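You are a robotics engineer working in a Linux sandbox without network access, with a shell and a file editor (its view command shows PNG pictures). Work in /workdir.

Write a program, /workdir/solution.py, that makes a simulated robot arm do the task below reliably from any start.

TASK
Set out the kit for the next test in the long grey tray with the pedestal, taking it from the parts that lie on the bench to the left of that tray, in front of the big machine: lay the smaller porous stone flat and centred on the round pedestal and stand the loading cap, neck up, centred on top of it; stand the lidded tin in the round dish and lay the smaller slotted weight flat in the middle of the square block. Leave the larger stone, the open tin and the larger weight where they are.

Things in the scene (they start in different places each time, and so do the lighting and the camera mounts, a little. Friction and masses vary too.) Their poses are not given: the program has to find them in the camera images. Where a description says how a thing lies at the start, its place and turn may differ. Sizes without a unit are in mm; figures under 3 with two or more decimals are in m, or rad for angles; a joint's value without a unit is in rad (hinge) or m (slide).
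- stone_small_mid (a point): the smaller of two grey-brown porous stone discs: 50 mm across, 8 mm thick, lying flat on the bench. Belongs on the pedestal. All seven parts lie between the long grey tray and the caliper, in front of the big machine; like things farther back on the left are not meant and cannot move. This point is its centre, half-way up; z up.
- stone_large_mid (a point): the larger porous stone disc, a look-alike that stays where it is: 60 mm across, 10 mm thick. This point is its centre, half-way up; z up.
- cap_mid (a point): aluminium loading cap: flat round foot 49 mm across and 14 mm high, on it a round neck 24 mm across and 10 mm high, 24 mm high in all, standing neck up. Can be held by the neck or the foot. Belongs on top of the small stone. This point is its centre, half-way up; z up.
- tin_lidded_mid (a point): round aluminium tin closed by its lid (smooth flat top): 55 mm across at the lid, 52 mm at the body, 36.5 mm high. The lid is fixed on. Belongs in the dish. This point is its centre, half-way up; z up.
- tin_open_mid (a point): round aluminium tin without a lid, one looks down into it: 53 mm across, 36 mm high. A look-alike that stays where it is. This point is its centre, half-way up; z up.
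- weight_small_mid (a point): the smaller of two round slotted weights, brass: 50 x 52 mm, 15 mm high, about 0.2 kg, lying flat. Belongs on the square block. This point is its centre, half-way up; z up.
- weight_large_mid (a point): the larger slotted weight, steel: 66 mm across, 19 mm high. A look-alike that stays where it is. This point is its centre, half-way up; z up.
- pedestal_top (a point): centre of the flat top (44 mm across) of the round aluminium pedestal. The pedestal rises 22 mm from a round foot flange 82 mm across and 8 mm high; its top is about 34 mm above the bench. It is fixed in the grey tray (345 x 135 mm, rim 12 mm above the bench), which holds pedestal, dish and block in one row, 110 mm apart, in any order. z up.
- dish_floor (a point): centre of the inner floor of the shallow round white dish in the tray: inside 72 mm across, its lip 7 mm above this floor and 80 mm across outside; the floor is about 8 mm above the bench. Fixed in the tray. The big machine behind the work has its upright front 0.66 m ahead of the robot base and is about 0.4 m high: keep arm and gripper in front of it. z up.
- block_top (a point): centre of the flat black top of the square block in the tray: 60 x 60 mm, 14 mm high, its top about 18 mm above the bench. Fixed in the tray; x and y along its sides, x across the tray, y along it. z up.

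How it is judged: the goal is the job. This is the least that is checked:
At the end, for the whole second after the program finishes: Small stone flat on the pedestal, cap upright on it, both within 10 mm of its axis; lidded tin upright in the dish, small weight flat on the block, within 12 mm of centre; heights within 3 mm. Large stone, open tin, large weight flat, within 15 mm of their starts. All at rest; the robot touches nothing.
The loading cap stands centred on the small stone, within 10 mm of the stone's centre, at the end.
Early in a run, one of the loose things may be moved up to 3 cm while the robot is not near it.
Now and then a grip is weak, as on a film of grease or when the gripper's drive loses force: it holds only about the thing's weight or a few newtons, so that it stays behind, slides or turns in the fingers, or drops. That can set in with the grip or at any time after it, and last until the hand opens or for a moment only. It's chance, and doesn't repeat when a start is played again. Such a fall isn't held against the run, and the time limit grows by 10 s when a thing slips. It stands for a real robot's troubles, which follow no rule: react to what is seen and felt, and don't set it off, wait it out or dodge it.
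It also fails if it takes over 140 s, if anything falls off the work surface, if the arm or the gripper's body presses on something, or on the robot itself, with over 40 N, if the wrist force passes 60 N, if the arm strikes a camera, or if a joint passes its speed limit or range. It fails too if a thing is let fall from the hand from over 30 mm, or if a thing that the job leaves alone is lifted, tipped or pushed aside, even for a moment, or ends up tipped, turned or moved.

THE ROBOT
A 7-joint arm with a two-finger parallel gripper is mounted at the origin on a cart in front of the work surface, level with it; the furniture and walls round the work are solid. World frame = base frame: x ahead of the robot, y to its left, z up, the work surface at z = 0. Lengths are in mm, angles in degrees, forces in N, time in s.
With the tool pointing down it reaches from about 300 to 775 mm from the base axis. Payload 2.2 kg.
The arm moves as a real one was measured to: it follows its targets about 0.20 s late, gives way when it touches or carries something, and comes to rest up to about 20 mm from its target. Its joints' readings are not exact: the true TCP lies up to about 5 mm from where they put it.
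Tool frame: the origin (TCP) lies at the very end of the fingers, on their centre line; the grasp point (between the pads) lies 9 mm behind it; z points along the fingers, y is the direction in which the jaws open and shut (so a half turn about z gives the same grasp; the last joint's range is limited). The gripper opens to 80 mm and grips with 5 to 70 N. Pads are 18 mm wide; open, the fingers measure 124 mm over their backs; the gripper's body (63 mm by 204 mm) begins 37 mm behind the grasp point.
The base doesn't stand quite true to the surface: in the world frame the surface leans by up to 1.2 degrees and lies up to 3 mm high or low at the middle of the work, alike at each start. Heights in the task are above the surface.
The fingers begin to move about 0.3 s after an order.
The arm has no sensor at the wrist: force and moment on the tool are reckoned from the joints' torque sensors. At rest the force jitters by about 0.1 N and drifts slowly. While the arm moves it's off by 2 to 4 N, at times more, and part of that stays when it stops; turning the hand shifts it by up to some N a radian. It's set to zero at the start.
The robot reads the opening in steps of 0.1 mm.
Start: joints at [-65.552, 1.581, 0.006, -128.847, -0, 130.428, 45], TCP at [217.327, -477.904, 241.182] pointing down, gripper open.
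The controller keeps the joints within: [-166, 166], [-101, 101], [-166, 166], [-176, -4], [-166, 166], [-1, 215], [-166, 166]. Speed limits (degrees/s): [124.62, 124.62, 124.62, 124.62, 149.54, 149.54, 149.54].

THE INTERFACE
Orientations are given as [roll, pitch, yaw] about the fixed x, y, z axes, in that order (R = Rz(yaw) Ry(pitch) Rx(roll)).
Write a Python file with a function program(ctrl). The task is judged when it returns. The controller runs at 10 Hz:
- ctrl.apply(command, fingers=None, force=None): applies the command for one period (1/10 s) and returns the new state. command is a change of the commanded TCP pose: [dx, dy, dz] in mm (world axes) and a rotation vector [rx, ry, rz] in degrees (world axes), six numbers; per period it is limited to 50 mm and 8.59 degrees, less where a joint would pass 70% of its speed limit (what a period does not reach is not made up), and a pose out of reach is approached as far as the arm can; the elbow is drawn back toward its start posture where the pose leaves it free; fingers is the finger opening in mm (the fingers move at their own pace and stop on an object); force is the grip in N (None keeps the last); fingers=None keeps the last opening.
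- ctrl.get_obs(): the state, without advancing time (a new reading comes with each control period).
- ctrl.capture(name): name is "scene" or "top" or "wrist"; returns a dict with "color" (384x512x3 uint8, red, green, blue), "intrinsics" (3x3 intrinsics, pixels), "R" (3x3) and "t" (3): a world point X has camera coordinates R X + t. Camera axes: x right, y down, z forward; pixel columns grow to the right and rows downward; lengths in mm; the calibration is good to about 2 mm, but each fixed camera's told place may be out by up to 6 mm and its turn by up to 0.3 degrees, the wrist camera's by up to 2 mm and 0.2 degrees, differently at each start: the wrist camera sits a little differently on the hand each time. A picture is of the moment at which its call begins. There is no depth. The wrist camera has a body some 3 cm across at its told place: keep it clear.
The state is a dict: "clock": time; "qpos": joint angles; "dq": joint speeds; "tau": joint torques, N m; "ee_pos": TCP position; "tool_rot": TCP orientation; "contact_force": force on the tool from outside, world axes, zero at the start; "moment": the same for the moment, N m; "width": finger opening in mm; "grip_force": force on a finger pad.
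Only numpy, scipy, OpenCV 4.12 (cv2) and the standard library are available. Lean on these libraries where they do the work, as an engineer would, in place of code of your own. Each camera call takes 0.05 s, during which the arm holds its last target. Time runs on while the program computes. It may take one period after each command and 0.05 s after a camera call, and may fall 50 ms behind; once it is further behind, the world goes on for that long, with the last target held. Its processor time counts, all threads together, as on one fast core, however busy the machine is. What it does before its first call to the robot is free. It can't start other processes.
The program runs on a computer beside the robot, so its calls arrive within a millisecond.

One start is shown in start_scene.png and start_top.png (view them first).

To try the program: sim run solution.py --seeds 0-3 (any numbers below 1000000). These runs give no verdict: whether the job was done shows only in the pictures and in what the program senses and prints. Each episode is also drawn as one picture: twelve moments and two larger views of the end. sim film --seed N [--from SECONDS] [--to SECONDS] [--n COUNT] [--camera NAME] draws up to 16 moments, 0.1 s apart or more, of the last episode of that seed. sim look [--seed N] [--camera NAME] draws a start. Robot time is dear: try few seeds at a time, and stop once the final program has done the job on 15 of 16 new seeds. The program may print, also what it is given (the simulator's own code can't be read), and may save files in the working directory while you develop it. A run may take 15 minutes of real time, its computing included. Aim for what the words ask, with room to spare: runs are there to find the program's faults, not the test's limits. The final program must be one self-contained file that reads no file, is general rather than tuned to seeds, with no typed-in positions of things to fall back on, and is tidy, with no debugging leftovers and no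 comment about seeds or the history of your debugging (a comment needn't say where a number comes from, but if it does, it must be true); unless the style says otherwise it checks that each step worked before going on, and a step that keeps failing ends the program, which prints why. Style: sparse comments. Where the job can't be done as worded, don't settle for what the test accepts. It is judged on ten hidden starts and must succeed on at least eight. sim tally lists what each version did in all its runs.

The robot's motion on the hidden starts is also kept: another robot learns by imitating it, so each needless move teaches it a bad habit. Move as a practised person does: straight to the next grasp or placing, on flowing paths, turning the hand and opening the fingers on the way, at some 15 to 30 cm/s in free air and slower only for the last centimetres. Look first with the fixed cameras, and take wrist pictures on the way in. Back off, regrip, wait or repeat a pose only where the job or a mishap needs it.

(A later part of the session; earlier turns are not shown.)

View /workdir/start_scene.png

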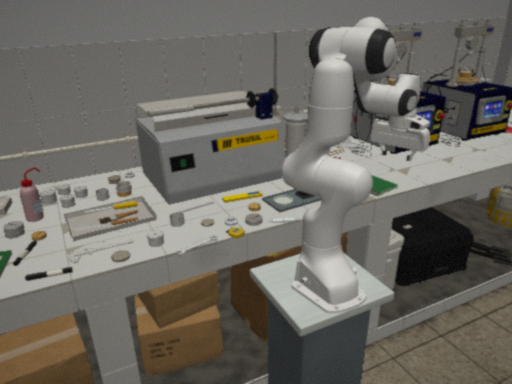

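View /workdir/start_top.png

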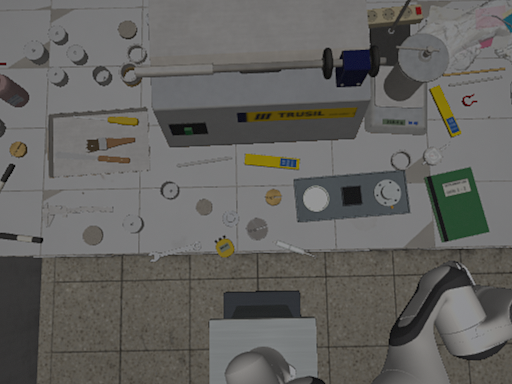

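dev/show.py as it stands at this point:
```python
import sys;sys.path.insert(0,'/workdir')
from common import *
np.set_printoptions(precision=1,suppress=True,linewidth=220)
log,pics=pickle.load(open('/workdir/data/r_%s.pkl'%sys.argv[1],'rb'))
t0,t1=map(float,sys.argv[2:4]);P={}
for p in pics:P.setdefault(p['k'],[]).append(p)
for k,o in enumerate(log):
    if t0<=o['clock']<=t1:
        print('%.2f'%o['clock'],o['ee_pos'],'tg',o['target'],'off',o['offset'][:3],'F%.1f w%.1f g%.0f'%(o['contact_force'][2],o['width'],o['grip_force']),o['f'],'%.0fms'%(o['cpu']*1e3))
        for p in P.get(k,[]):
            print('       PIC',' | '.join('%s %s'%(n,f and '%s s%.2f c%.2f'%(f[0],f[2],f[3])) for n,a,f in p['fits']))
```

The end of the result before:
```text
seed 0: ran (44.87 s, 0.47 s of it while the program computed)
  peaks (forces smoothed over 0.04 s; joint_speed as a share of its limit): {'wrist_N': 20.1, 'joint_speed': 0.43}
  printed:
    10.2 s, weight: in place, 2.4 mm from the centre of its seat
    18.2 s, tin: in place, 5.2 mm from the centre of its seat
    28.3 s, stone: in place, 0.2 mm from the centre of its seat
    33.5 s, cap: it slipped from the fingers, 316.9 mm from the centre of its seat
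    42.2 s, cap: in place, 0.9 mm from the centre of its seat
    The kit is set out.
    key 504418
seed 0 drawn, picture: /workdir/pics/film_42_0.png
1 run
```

```bash
cd /workdir/dev; python3 show.py 504418 0 18.5
```

```bash
cd /workdir/dev; python3 show.py 504418 18.5 37.5
```

View /workdir/pics/film_42_0.png

```text
0.27 [ 216.6 -476.3  237.5] tg [ 217.6 -474.1  236.9  -65.4] off [0. 0. 0.] F-0.0 w80.5 g0 None 172ms
0.37 [ 216.5 -476.1  237.2] tg [ 219.4 -470.1  235.8  -64.8] off [-0.1 -0.2  0. ] F0.3 w80.5 g0 None 0ms
0.47 [ 216.7 -474.5  235.8] tg [ 222.8 -462.7  233.8  -63.2] off [-0.4 -0.7  0.1] F-0.7 w80.5 g0 None 0ms
0.57 [ 219.2 -471.   233.1] tg [ 227.8 -451.8  230.9  -59.8] off [-1.1 -1.6 -0.2] F-0.6 w80.5 g0 None 0ms
0.67 [ 224.5 -464.2  229.3] tg [ 234.3 -437.6  227.1  -54.8] off [-1.5 -2.9 -0.9] F-0.1 w80.5 g0 None 0ms
0.77 [ 232.  -453.4  225.1] tg [ 242.1 -420.6  222.6  -48.4] off [-1.  -4.4 -2.1] F0.4 w80.5 g0 None 0ms
0.87 [ 240.6 -438.6  221.2] tg [ 250.7 -401.9  217.6  -41.3] off [ 0.4 -5.7 -3.4] F-0.2 w80.5 g0 None 1ms
0.97 [ 249.3 -420.7  217.7] tg [ 259.7 -382.4  212.4  -33.9] off [ 2.1 -6.6 -4.6] F-1.1 w80.5 g0 72 0ms
1.07 [ 257.4 -400.7  214.3] tg [ 268.7 -362.6  207.1  -26.4] off [ 3.7 -7.2 -5.2] F-0.1 w80.5 g0 72 0ms
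1.17 [ 264.9 -379.9  210.8] tg [ 277.8 -342.8  201.8  -18.9] off [ 4.7 -7.6 -5.4] F0.2 w80.5 g0 72 0ms
1.27 [ 272.1 -358.9  206.7] tg [ 286.9 -323.1  196.6  -11.4] off [ 4.9 -8.  -5.2] F0.6 w74.7 g0 72 1ms
1.37 [ 279.7 -337.9  202. ] tg [ 296.  -303.3  191.3   -3.9] off [ 4.5 -8.6 -4.7] F-1.1 w72.3 g0 72 0ms
1.47 [ 288.  -316.7  196.8] tg [ 305.  -283.5  186.     3.6] off [ 3.8 -9.1 -4.2] F-0.2 w72.0 g0 72 0ms
1.57 [ 296.9 -295.7  191.3] tg [ 314.1 -263.7  180.7   11.1] off [ 3.  -9.5 -3.8] F-0.9 w72.0 g0 72 0ms
1.67 [ 306.1 -274.8  185.8] tg [ 323.2 -243.9  175.4   18.6] off [ 2.4 -9.6 -3.4] F-1.2 w72.0 g0 72 0ms
1.77 [ 315.4 -254.2  180.3] tg [ 332.3 -224.1  170.2   26.1] off [ 1.8 -9.5 -3. ] F-1.7 w72.0 g0 72 1ms
       PIC 
1.92 [ 328.2 -225.4  172.8] tg [ 341.3 -204.3  164.9   33.6] off [ 1.3 -9.2 -2.7] F-1.1 w72.0 g0 72 2ms
2.02 [ 334.4 -210.5  169.3] tg [ 350.4 -184.5  159.6   41.1] off [ 0.8 -7.9 -2.3] F-0.8 w72.0 g0 72 0ms
2.12 [ 341.3 -194.6  166.5] tg [ 359.5 -164.8  154.3   48.6] off [-0.6 -8.3 -1.5] F-1.1 w72.0 g0 72 0ms
       PIC pedestal [ 499.5 -276.6   25.8] s1.00 c1.00
2.27 [ 353.3 -167.6  161.6] tg [ 368.6 -145.   147.3   56.1] off [-2.2 -9.1 -0.1] F-0.2 w72.0 g0 72 14ms
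2.37 [ 360.6 -151.9  157.6] tg [ 377.6 -125.2  140.6   63.6] off [-3.2 -7.9  1.8] F-1.5 w72.0 g0 72 0ms
2.47 [ 368.5 -134.7  151.5] tg [ 386.7 -105.4  134.5   71.1] off [-4.4 -7.6  3.7] F-0.2 w72.0 g0 72 0ms
       PIC dish [ 523.7 -168.5    1. ] s1.00 c1.00
2.62 [ 378.8 -107.   139.3] tg [395.8 -85.6 128.7  78.5] off [-5.6 -7.4  5.1] F-0.5 w72.0 g0 72 14ms
2.72 [385.  -91.7 132.8] tg [404.8 -66.1 123.   85.9] off [-7.4 -5.5  5.2] F-1.6 w72.0 g0 72 1ms
2.82 [393.4 -76.  127.5] tg [413.5 -47.1 117.1  93.1] off [-9.7 -5.   5.2] F0.3 w72.0 g0 72 0ms
       PIC weight [456.   48.5  -4.9] s0.97 c0.50 | cap [538.3   3.3  -3. ] s0.87 c1.00
2.97 [407.9 -51.5 120.3] tg [421.1 -29.5 110.5  99.5] off [-11.3  -5.4   5.6] F-0.8 w72.0 g0 72 23ms
3.07 [415.8 -38.  115.6] tg [428.5 -12.6 102.4 104.6] off [-11.5  -4.9   6.3] F-0.6 w72.0 g0 72 0ms
3.17 [423.6 -24.  109.7] tg [435.9   4.   91.9 107.9] off [-11.8  -5.6   7.2] F-0.6 w72.0 g0 72 0ms
       PIC weight [457.   48.   -2.4] s0.98 c1.00
3.32 [434.   -1.4  97.5] tg [443.2  19.4  79.3 109.4] off [-12.1  -6.7   8.3] F-0.1 w72.0 g0 72 12ms
3.42 [439.6  11.7  88.4] tg [449.2  32.2  64.4 109.9] off [-12.3  -6.7   8.7] F-0.8 w72.0 g0 72 0ms
3.52 [445.7  24.9  77.6] tg [453.3  40.9  48.8 110. ] off [-12.7  -6.9   9.3] F-0.0 w72.0 g0 72 0ms
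       PIC weight [457.9  48.2  -2. ] s0.97 c1.00 | large weight [523.  124.9  -0.8] s0.88 c0.81
3.67 [453.2  41.2  57.2] tg [455.8  45.5  34.3 110. ] off [-12.8  -6.8  10.3] F0.0 w72.0 g0 72 17ms
3.77 [456.3  47.1  43.7] tg [456.9  47.4  22.2 110. ] off [-12.5  -5.8  10.4] F0.1 w72.0 g0 72 0ms
3.87 [458.6  49.6  30.4] tg [457.4  48.   13.2 110. ] off [-12.3  -5.5  10.4] F-0.3 w72.0 g0 72 0ms
3.97 [459.9  50.2  18. ] tg [457.5  48.1   7.4 110. ] off [-12.   -5.9  10.1] F-0.7 w72.0 g0 72 0ms
4.07 [460.5  50.3   7.7] tg [457.5  48.1   4.3 110. ] off [-11.6  -6.6   9.5] F-0.4 w72.0 g0 72 0ms
4.17 [461.   50.5   0.8] tg [457.5  48.1   3.1 110. ] off [-11.2  -7.1   8.6] F-0.6 w72.0 g0 72 0ms
4.27 [461.7  50.9   0.6] tg [457.6  48.1   2.8 110. ] off [-10.5  -7.1   7.6] F-0.5 w71.9 g0 72 0ms
4.37 [462.   51.1   0.3] tg [457.6  48.1   2.7 110. ] off [-9.5 -6.5  8.2] F8.9 w71.9 g5 72 0ms
4.47 [461.9  51.2   0.3] tg [457.6  48.1   2.8 110. ] off [-8.3 -5.8  8.6] F8.3 w71.9 g5 0 0ms
4.57 [461.9  51.3   0.2] tg [457.6  48.1   2.8 110. ] off [-7.2 -4.9  9.1] F8.9 w71.9 g5 0 0ms
4.67 [461.9  51.3   0.2] tg [457.6  48.1   2.8 110. ] off [-7.2 -4.9  9.1] F8.7 w71.9 g5 0 0ms
4.77 [462.6  51.4   0.1] tg [457.6  48.1   2.8 110. ] off [-7.2 -4.9  9.1] F0.0 w65.8 g0 0 1ms
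4.87 [463.1  51.   -0. ] tg [457.6  48.1   2.8 110. ] off [-7.2 -4.9  9.1] F0.8 w56.3 g1 0 0ms
4.97 [463.2  50.7  -0.1] tg [457.6  48.1   2.8 110. ] off [-7.2 -4.9  9.1] F2.0 w48.5 g30 0 0ms
5.07 [463.2  50.8  -0.1] tg [457.6  48.1   2.8 110. ] off [-7.2 -4.9  9.1] F5.6 w48.5 g31 0 0ms
       PIC weight [463.6  50.5  -2.1] s1.00 c0.66
5.22 [463.3  50.8  -0.2] tg [457.6  48.    5.2 110. ] off [-7.2 -4.9  9.1] F6.7 w48.5 g31 None 16ms
5.32 [463.3  50.8  -0.1] tg [457.6  47.3   9.6 110. ] off [-4.7 -3.9  7.5] F3.7 w48.5 g30 None 1ms
5.42 [463.5  50.7   0. ] tg [457.7  44.9  17.  110.1] off [-3.2 -3.1  6. ] F-0.3 w48.5 g30 None 1ms
5.52 [463.5  50.2   0.3] tg [457.9  38.9  26.2 110.5] off [-1.8 -2.3  3.8] F-3.2 w48.5 g30 None 0ms
5.62 [463.7  47.8   3.2] tg [458.3  27.5  35.4 111.3] off [-0.5 -0.9  0.4] F-3.7 w48.5 g30 None 0ms
5.72 [464.3  39.8  10.6] tg [459.    9.9  42.9 112.8] off [ 1.   1.1 -3.9] F-4.0 w48.5 g30 None 0ms
5.82 [465.3  25.4  21.9] tg [459.9 -13.1  48.2 114.9] off [ 2.8  2.5 -7.7] F-3.3 w48.5 g30 None 0ms
5.92 [466.    4.   34.7] tg [460.9 -39.7  51.3 117.4] off [  4.7   2.8 -10. ] F-2.8 w48.5 g30 None 1ms
6.02 [465.4 -22.9  45.8] tg [461.9 -68.   52.8 120. ] off [  6.6   1.7 -10.8] F-2.3 w48.5 g30 None 0ms
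6.12 [463.2 -52.3  53.5] tg [463.  -96.9  53.3 122.7] off [  7.8  -0.7 -10.4] F-2.5 w48.5 g30 None 0ms
6.22 [459.6 -80.5  57.1] tg [ 464.1 -125.8   53.4  125.4] off [ 7.6 -3.4 -9.8] F-2.3 w48.5 g30 None 0ms
6.32 [ 455.  -106.3   58. ] tg [ 465.2 -154.8   53.4  128.2] off [ 5.9 -4.9 -9.4] F-1.9 w48.5 g30 None 0ms
6.42 [ 452.3 -130.9   60. ] tg [ 466.3 -183.7   53.4  130.8] off [ 2.6 -4.2 -9.5] F-2.7 w48.5 g30 None 0ms
       PIC weight [ 452.5 -130.8   58.5] s0.83 c0.67
6.57 [ 454.1 -167.7   63.9] tg [ 467.4 -212.4   53.3  133.5] off [-1.3 -1.5 -8.6] F-2.7 w48.5 g30 None 11ms
6.67 [ 456.9 -189.2   65.1] tg [ 468.5 -240.2   53.1  136.1] off [-4.2  1.3 -5.9] F-2.3 w48.5 g30 None 0ms
6.77 [ 460.7 -213.4   65. ] tg [ 469.5 -266.5   52.8  138.6] off [-6.1  5.3 -3. ] F-3.2 w48.5 g30 None 0ms
       PIC weight [ 461.1 -213.1   63.6] s0.83 c0.65 | dish [ 524.6 -167.7    1.9] s1.00 c0.73
6.92 [ 465.2 -254.4   62.2] tg [ 470.4 -290.7   52.1  140.8] off [-7.1  8.9 -0.4] F-1.8 w48.5 g30 None 16ms
7.02 [ 466.5 -277.5   58.6] tg [ 471.2 -312.4   50.9  142.6] off [-7.9  8.9  1.7] F-3.2 w48.5 g30 None 0ms
7.12 [ 468.  -299.3   54.8] tg [ 472.  -331.5   48.8  144. ] off [-9.   9.3  2.6] F-2.0 w48.5 g30 None 0ms
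       PIC weight [ 468.6 -299.4   52.7] s0.90 c0.66
7.27 [ 470.5 -328.6   49.4] tg [ 472.5 -347.7   45.8  144.7] off [-9.9  9.9  2.9] F-1.8 w48.5 g30 None 10ms
7.37 [ 472.1 -342.6   45.9] tg [ 473.  -360.7   41.5  144.9] off [-10.4   9.4   2.7] F-2.0 w48.5 g30 None 0ms
7.47 [ 473.9 -355.2   42.6] tg [ 473.3 -369.8   35.9  145. ] off [-10.4   9.9   2.3] F-3.0 w48.5 g30 None 0ms
       PIC weight [ 474.6 -355.3   40.3] s0.76 c0.66 | pedestal [ 499.6 -275.7   26.7] s0.89 c0.99
7.62 [ 475.9 -370.7   36.3] tg [ 473.4 -375.    29.7  145. ] off [-9.9 10.5  2.1] F-2.5 w48.5 g30 None 17ms
7.72 [ 476.5 -377.    31.4] tg [ 473.4 -377.2   23.9  145. ] off [-9.  10.1  1.8] F-2.7 w48.5 g30 None 0ms
7.82 [ 476.5 -380.7   26. ] tg [ 473.4 -377.8   19.3  145. ] off [-8.2  9.8  1.3] F-1.9 w48.5 g30 None 1ms
       PIC weight [ 476.4 -379.3   25.9] s0.40 c0.68 | block None
7.97 [ 475.7 -382.2   18.1] tg [ 473.4 -377.9   15.8  145. ] off [-7.5  9.5  0.8] F-2.2 w48.5 g30 None 14ms
8.07 [ 475.4 -382.1   14.8] tg [ 473.4 -377.9   15.9  145. ] off [-7.1  9.4 -0.2] F-1.8 w48.5 g30 None 0ms
8.17 [ 475.1 -382.    13.3] tg [ 473.4 -377.9   15.9  145. ] off [-6.7  9.2 -1. ] F-2.1 w48.5 g30 None 0ms
       PIC weight [ 476.  -382.2   10.5] s0.63 c0.68 | block [ 433.5 -408.     8.4] s0.00 c0.53
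8.32 [ 474.9 -382.4   13.3] tg [ 473.4 -377.9   15.9  145. ] off [-6.3  8.6 -1.4] F-1.1 w48.5 g30 None 17ms
8.42 [ 475.2 -382.8   13.4] tg [ 473.4 -377.9   15.9  145. ] off [-5.8  7.3 -1.4] F-1.3 w48.5 g30 None 0ms
8.52 [ 475.7 -383.4   13.8] tg [ 473.4 -377.9   15.9  145. ] off [-5.2  5.8 -1.5] F-1.7 w48.5 g30 None 0ms
       PIC weight [ 476.7 -383.8   11. ] s0.63 c0.68
8.67 [ 476.7 -383.8   14.2] tg [ 473.4 -377.9   15.9  145. ] off [-4.4  4.1 -1.7] F-2.1 w48.5 g30 None 10ms
8.77 [ 477.  -383.5   13.9] tg [ 473.4 -377.9   15.9  145. ] off [-3.2  2.2 -2. ] F-2.3 w48.5 g30 None 0ms
8.87 [ 476.8 -382.6   13.1] tg [ 473.4 -377.9   15.9  145. ] off [-2.2  0.7 -2.6] F-1.9 w48.5 g30 None 0ms
       PIC weight [ 477.1 -382.    11.5] s0.52 c0.67 | block None
9.02 [ 476.4 -381.3   11.9] tg [ 473.4 -377.9   15.9  145. ] off [-1.4 -0.3 -3.4] F0.1 w48.5 g30 None 15ms
9.12 [ 476.4 -381.3   11.9] tg [ 473.4 -377.9   15.9  145. ] off [-0.5 -1.2 -4.7] F-1.2 w48.5 g30 None 0ms
9.22 [ 476.2 -380.9   11.9] tg [ 473.4 -377.9   15.9  145. ] off [ 0.3 -2.2 -5.7] F-1.2 w48.5 g30 None 0ms
       PIC weight [ 475.6 -380.2   10.9] s0.61 c0.65 | block [ 7036.5 -1894.8     8.4] s0.29 c0.58
9.37 [ 475.1 -379.2   12.1] tg [ 473.4 -377.9   15.9  145. ] off [ 1.  -3.  -6.6] F-2.1 w48.5 g30 None 16ms
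9.47 [ 474.3 -378.    12.2] tg [ 473.4 -377.9   13.1  145. ] off [ 1.4 -3.3 -7.5] F-2.7 w48.5 g30 None 1ms
9.57 [ 473.6 -377.2   12.1] tg [ 473.4 -377.9   10.5  145. ] off [ 1.5 -3.1 -8.2] F-2.6 w48.5 g30 None 1ms
9.67 [ 473.4 -377.1   11.9] tg [ 473.4 -377.9    8.   145. ] off [ 1.4 -2.8 -8.6] F-0.3 w48.5 g30 None 0ms
9.77 [ 473.4 -377.    11.8] tg [ 473.4 -377.9    5.5  145. ] off [ 1.5 -2.7 -8.5] F0.8 w48.5 g30 None 0ms
9.87 [ 473.4 -377.    11.7] tg [ 473.4 -377.9   13.3  145. ] off [ 1.6 -2.5 -8.2] F1.0 w48.5 g30 72 0ms
9.97 [ 473.5 -377.1   12.1] tg [ 473.4 -377.9   13.3  145. ] off [ 1.7 -2.4 -7.5] F-1.8 w48.5 g30 72 0ms
10.07 [ 473.2 -377.4   12.2] tg [ 473.4 -377.9   13.3  145. ] off [ 1.7 -2.4 -7.5] F-2.0 w48.5 g30 72 0ms
10.17 [ 473.2 -377.9   12.7] tg [ 473.4 -377.9   13.3  145. ] off [ 1.7 -2.4 -7.5] F-0.5 w54.7 g0 72 0ms
       PIC weight [ 472.8 -376.8   10.6] s0.76 c0.78 | weight [ 472.3 -376.3   11.1] s0.74 c0.73 | weight [ 476.2 -377.7   -1.3] s0.36 c0.88 | weight [ 457.3 -370.9   32.4] s0.39 c0.44
10.32 [ 473.7 -378.7   14.7] tg [ 473.4 -377.9   15.8  145. ] off [ 1.7 -2.4 -7.5] F-0.6 w68.9 g0 None 48ms
10.42 [ 474.  -379.    15.8] tg [ 473.5 -377.6   20.7  145. ] off [ 1.8 -2.8 -7.2] F-0.8 w71.6 g0 None 0ms
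10.52 [ 474.4 -379.1   17.5] tg [ 473.6 -376.7   29.6  145. ] off [ 2.  -3.2 -7.2] F-1.8 w71.9 g0 None 0ms
10.62 [ 475.4 -379.3   21.5] tg [ 474.1 -373.7   42.2  145. ] off [ 2.3 -3.6 -7.7] F-1.1 w72.0 g0 None 0ms
10.72 [ 476.5 -378.6   29.1] tg [ 475.1 -367.3   56.5  145.2] off [ 3.  -4.5 -8.8] F-0.1 w72.0 g0 None 0ms
10.82 [ 477.7 -375.9   40.9] tg [ 476.8 -356.    70.   145.5] off [  3.9  -5.7 -10. ] F-0.8 w72.0 g0 None 1ms
10.92 [ 479.4 -369.7   55.9] tg [ 479.5 -339.3   81.1  146. ] off [  4.8  -7.5 -10.7] F-2.4 w72.0 g0 None 0ms
11.02 [ 481.7 -358.    71.2] tg [ 482.9 -317.3   89.1  146.8] off [  5.8  -9.5 -10.5] F-1.0 w72.0 g0 77.0 0ms
11.12 [ 484.9 -339.2   84.2] tg [ 487.  -291.5   94.   147.8] off [  6.9 -11.4  -9.7] F-1.1 w72.0 g0 77.0 0ms
11.22 [ 489.  -313.5   92.8] tg [ 491.3 -263.7   96.3  148.8] off [  8.2 -12.3  -8.8] F-1.2 w72.0 g0 77.0 0ms
11.32 [ 492.3 -283.    97.1] tg [ 495.8 -235.2   97.1  149.9] off [  9.8 -11.6  -8.3] F-0.8 w76.0 g0 77.0 0ms
11.42 [ 494.5 -251.3   98.7] tg [ 500.2 -206.6   97.3  151. ] off [10.9 -9.4 -8.7] F-1.1 w76.9 g0 77.0 0ms
11.52 [ 496.3 -221.1   99.3] tg [ 504.7 -178.    97.4  152.1] off [11.  -6.8 -9.5] F-0.5 w77.0 g0 77.0 0ms
11.62 [ 498.8 -193.2  100. ] tg [ 509.2 -149.3   97.4  153.1] off [ 10.1  -5.  -10.2] F-0.5 w77.0 g0 77.0 0ms
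11.72 [ 502.1 -166.5  100.8] tg [ 513.7 -120.7   97.4  154.2] off [  9.   -4.7 -10.4] F-0.7 w77.0 g0 77.0 0ms
11.82 [ 506.2 -139.5  101.7] tg [518.2 -92.   97.4 155.3] off [ 7.8 -5.5 -9.9] F-1.0 w77.0 g0 77.0 0ms
11.92 [ 510.9 -111.   102.3] tg [522.7 -63.4  97.4 156.4] off [ 6.6 -6.7 -9. ] F-0.3 w77.0 g0 77.0 1ms
12.02 [515.6 -81.2 102.3] tg [527.2 -34.7  97.4 157.5] off [ 5.6 -7.5 -7.8] F-1.3 w77.0 g0 77.0 0ms
12.12 [519.8 -50.9 102.6] tg [531.7  -6.1  97.4 158.5] off [ 4.6 -7.5 -6.6] F-0.7 w77.0 g0 77.0 0ms
12.22 [522.3 -21.1 103. ] tg [536.1  22.6  97.4 159.6] off [ 3.3 -6.9 -5.4] F-0.6 w77.0 g0 77.0 0ms
12.32 [523.8   7.3 103.7] tg [540.6  51.2  97.4 160.7] off [ 1.  -6.3 -4. ] F-0.5 w77.0 g0 77.0 0ms
12.42 [527.1  34.7 104.7] tg [545.1  79.8  97.3 161.8] off [-2.4 -6.1 -2.3] F-1.2 w77.0 g0 77.0 0ms
       PIC large weight [523.8 123.9  -0.5] s0.92 c1.00 | cap [551.3  15.3  -2.8] s0.76 c1.00
12.57 [535.4  73.6 104.8] tg [549.5 108.2  97.  162.8] off [-5.6 -6.6 -0.4] F-0.2 w77.0 g0 77.0 18ms
12.67 [540.9  94.3 103.2] tg [553.8 135.6  95.8 163.7] off [-7.7 -6.3  1.7] F-1.3 w77.0 g0 77.0 0ms
12.77 [546.8 116.2 101. ] tg [557.8 161.1  93.  164.4] off [-9.1 -8.1  3. ] F-0.9 w77.0 g0 77.0 0ms
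       PIC tin [564.4 221.8   5. ] s0.77 c1.00
12.92 [554.8 152.8  96.3] tg [560.8 182.5  87.8 164.8] off [ -9.9 -10.4   3.8] F-0.4 w77.0 g0 77.0 11ms
13.02 [558.2 173.5  92.2] tg [563.2 199.5  80.2 165. ] off [-10.2  -9.9   4.2] F-1.1 w77.0 g0 77.0 0ms
13.12 [561.1 192.4  86.8] tg [564.9 211.6  70.2 165. ] off [-10.7  -9.5   4.6] F0.1 w77.0 g0 77.0 0ms
       PIC tin [565.  222.2   7.8] s0.65 c1.00
13.27 [564.2 214.5  74.8] tg [565.9 218.9  58.7 165. ] off [-11.3  -8.9   5.1] F-1.1 w77.0 g0 77.0 9ms
13.37 [565.6 221.7  65.7] tg [566.4 222.3  47.2 165. ] off [-11.7  -7.5   4.9] F0.6 w77.0 g0 77.0 0ms
13.47 [566.7 224.5  55.3] tg [566.6 223.5  37.3 165. ] off [-11.9  -7.4   4.8] F-0.1 w77.0 g0 77.0 0ms
13.57 [567.5 225.1  44.7] tg [566.6 223.8  30.3 165. ] off [-11.9  -8.3   4.6] F-0.2 w77.0 g0 77.0 0ms
13.67 [568.6 225.3  34.9] tg [566.6 223.8  26.2 165. ] off [-11.8  -9.7   4.3] F-0.4 w77.0 g0 77.0 0ms
13.77 [569.5 226.   27.3] tg [566.6 223.8  24.4 165. ] off [-11.2 -10.6   3.8] F-1.5 w77.0 g0 77.0 0ms
13.87 [570.  227.2  22.6] tg [566.6 223.8  23.7 165. ] off [-10.4 -10.6   3.3] F0.5 w77.0 g0 77.0 0ms
13.97 [570.3 228.2  20.6] tg [566.6 223.8  23.6 165. ] off [-9.5 -9.8  2.9] F0.4 w77.0 g0 77.0 1ms
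14.07 [571.  228.7  20.6] tg [566.6 223.8  23.6 165. ] off [-8.6 -8.5  2.9] F0.2 w77.0 g0 0 0ms
14.17 [571.9 228.4  20.8] tg [566.6 223.8  23.6 165. ] off [-7.3 -7.1  3.2] F0.3 w77.0 g0 0 0ms
14.27 [572.8 227.4  20.8] tg [566.6 223.8  23.6 165. ] off [-5.7 -6.1  3.4] F0.1 w77.0 g0 None 0ms
14.37 [573.3 226.5  20.6] tg [566.6 223.8  23.6 165. ] off [-3.9 -5.4  3.2] F-0.2 w70.8 g0 0 0ms
14.47 [573.1 225.6  20. ] tg [566.6 223.8  23.6 165. ] off [-3.9 -5.4  3.2] F0.0 w61.3 g0 0 0ms
14.57 [572.9 225.2  19.6] tg [566.6 223.8  23.6 165. ] off [-3.9 -5.4  3.2] F2.1 w51.9 g30 0 0ms
14.67 [573.  225.4  19.6] tg [566.6 223.8  23.6 165. ] off [-3.9 -5.4  3.2] F2.8 w51.8 g30 0 0ms
       PIC tin [566.8 227.4   5.2] s0.91 c0.55
14.82 [573.1 225.5  19.6] tg [566.6 223.6  26.  165. ] off [-3.9 -5.4  3.2] F2.2 w51.8 g30 None 13ms
14.92 [573.2 225.6  19.7] tg [566.5 222.8  30.  165. ] off [-1.2 -4.6  1.4] F0.1 w51.8 g30 None 0ms
15.02 [572.5 225.5  19.8] tg [566.2 219.8  36.5 165. ] off [ 0.6 -4.  -0.3] F-1.6 w51.8 g30 None 0ms
15.12 [571.1 224.8  21.9] tg [565.6 212.8  44.  165. ] off [ 1.8 -3.2 -2.5] F-1.6 w51.8 g30 None 0ms
15.22 [570.5 222.   27.7] tg [564.4 200.1  50.9 165. ] off [ 2.6 -1.9 -5.1] F-1.7 w51.8 g30 None 0ms
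15.32 [570.2 215.2  36.3] tg [562.7 181.3  56.2 165. ] off [ 3.7  0.  -7.4] F-1.7 w51.8 g30 None 0ms
15.42 [569.8 201.7  45.9] tg [560.5 157.5  59.7 165. ] off [ 5.3  2.3 -8.7] F-1.2 w51.8 g30 None 0ms
15.52 [568.4 179.9  54.1] tg [558.  130.5  61.7 165. ] off [ 7.1  4.2 -9.1] F-1.0 w51.8 g30 None 0ms
15.62 [565.5 151.3  59.7] tg [555.4 102.1  62.5 165. ] off [ 9.   4.3 -9.1] F0.0 w51.8 g30 None 0ms
15.72 [560.8 119.6  62.7] tg [552.8  73.3  62.8 165. ] off [10.3  2.5 -9.1] F-1.2 w51.8 g30 None 0ms
15.82 [555.7  88.6  64.1] tg [550.1  44.5  62.8 165. ] off [10.6 -0.4 -9.4] F-1.3 w51.8 g30 None 0ms
15.92 [550.6  60.2  64.5] tg [547.5  15.7  62.9 165. ] off [10.3 -2.7 -9.7] F-1.8 w51.8 g30 None 0ms
16.02 [546.1  33.9  64.7] tg [544.9 -12.6  62.8 165. ] off [  9.5  -3.4 -10.1] F-1.4 w51.8 g30 None 0ms
       PIC tin [539.7  36.1  51.4] s0.69 c0.52 | large weight [523.6 124.4  -0.5] s0.95 c1.00
16.17 [540.9  -3.4  65.4] tg [542.4 -40.   62.7 165. ] off [  8.4  -2.4 -10.2] F-1.9 w51.8 g30 None 16ms
16.27 [538.6 -23.9  66. ] tg [540.  -65.7  62.4 165. ] off [ 7.  -1.5 -9.7] F-0.7 w51.8 g30 None 0ms
16.37 [536.7 -46.1  66.4] tg [537.9 -89.2  61.6 165. ] off [ 6.   1.  -8.9] F-1.4 w51.8 g30 None 0ms
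       PIC tin [530.  -43.9  53.6] s0.75 c0.52 | dish [ 527.4 -170.     2.5] s0.97 c0.65 | cap [549.5  16.6  -2.4] s0.81 c1.00
16.52 [532.8 -82.6  66.6] tg [ 536.4 -110.5   60.   165. ] off [ 5.1  3.4 -7.9] F-1.6 w51.8 g30 None 22ms
16.62 [ 529.6 -102.3   66.7] tg [ 535.1 -129.1   57.5  165. ] off [ 3.2  2.5 -6.5] F-1.5 w51.8 g30 None 0ms
16.72 [ 526.5 -119.7   66.7] tg [ 533.9 -144.6   53.7  165. ] off [ 0.8  2.3 -4.9] F-2.4 w51.8 g30 None 0ms
       PIC tin [ 520.1 -117.5   52.8] s0.88 c0.52 | dish [ 526.1 -168.6    1.9] s1.00 c0.46
16.87 [ 523.8 -141.7   64.1] tg [ 533.1 -156.6   48.2  165. ] off [-2.   2.7 -2.8] F0.0 w51.8 g30 None 14ms
16.97 [ 524.  -151.6   60.3] tg [ 532.5 -164.5   41.5  165. ] off [-5.3  3.  -0.3] F-0.9 w51.8 g30 None 0ms
17.07 [ 525.6 -159.5   54.4] tg [ 532.2 -168.7   34.8  165. ] off [-7.5  4.1  1.8] F0.5 w51.8 g30 None 0ms
       PIC tin [ 518.3 -157.1   42.5] s0.72 c0.52 | dish [ 525.4 -167.8    1.9] s1.00 c0.50 | pedestal [ 503.  -276.8   28.4] s0.93 c0.81
17.22 [ 528.4 -168.4   42. ] tg [ 532.  -170.2   29.   165. ] off [-8.7  5.3  3.5] F-0.9 w51.8 g30 None 21ms
17.32 [ 529.9 -171.5   34.1] tg [ 531.9 -170.5   24.6  165. ] off [-9.3  5.9  3.8] F-1.0 w51.8 g30 None 0ms
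17.42 [ 531.4 -173.    27.4] tg [ 531.9 -170.5   21.3  165. ] off [-9.6  6.3  3.7] F-1.2 w51.8 g30 None 0ms
17.52 [ 532.5 -173.6   22.1] tg [ 531.9 -170.5   18.6  165. ] off [-9.6  6.4  3.4] F-2.1 w51.8 g30 None 0ms
17.62 [ 534.  -174.1   20.5] tg [ 531.9 -170.4   16.   165. ] off [-9.3  6.3  3.2] F-0.4 w51.8 g30 None 0ms
17.72 [ 534.7 -174.4   20.4] tg [ 531.9 -170.4   13.5  165. ] off [-8.7  5.8  3.9] F1.9 w51.8 g30 None 1ms
17.82 [ 535.  -174.4   20.4] tg [ 531.9 -170.4   21.9  165. ] off [-7.9  5.   3.4] F2.8 w51.8 g30 77.0 0ms
17.92 [ 535.1 -174.5   20.5] tg [ 531.9 -170.4   21.9  165. ] off [-7.2  4.   5.7] F0.7 w51.8 g30 77.0 0ms
18.02 [ 535.1 -174.5   20.5] tg [ 531.9 -170.4   21.9  165. ] off [-7.2  4.   5.7] F0.7 w51.8 g30 77.0 0ms
18.12 [ 535.1 -174.5   20.4] tg [ 531.9 -170.4   21.9  165. ] off [-7.2  4.   5.7] F-1.7 w58.0 g0 77.0 0ms
18.22 [ 535.1 -174.5   20.4] tg [ 531.9 -170.4   21.9  165. ] off [-7.2  4.   5.7] F-1.8 w67.4 g0 77.0 1ms
       PIC tin [ 529.  -172.4    6. ] s0.93 c0.69
18.37 [ 535.1 -174.5   20.4] tg [ 531.9 -170.4   24.5  165. ] off [-7.2  4.   5.7] F-1.8 w76.4 g0 None 19ms
18.47 [ 535.1 -174.5   20.4] tg [ 531.9 -170.3   29.3  165. ] off [-5.8  2.2  4.1] F-1.7 w77.0 g0 None 1ms
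```

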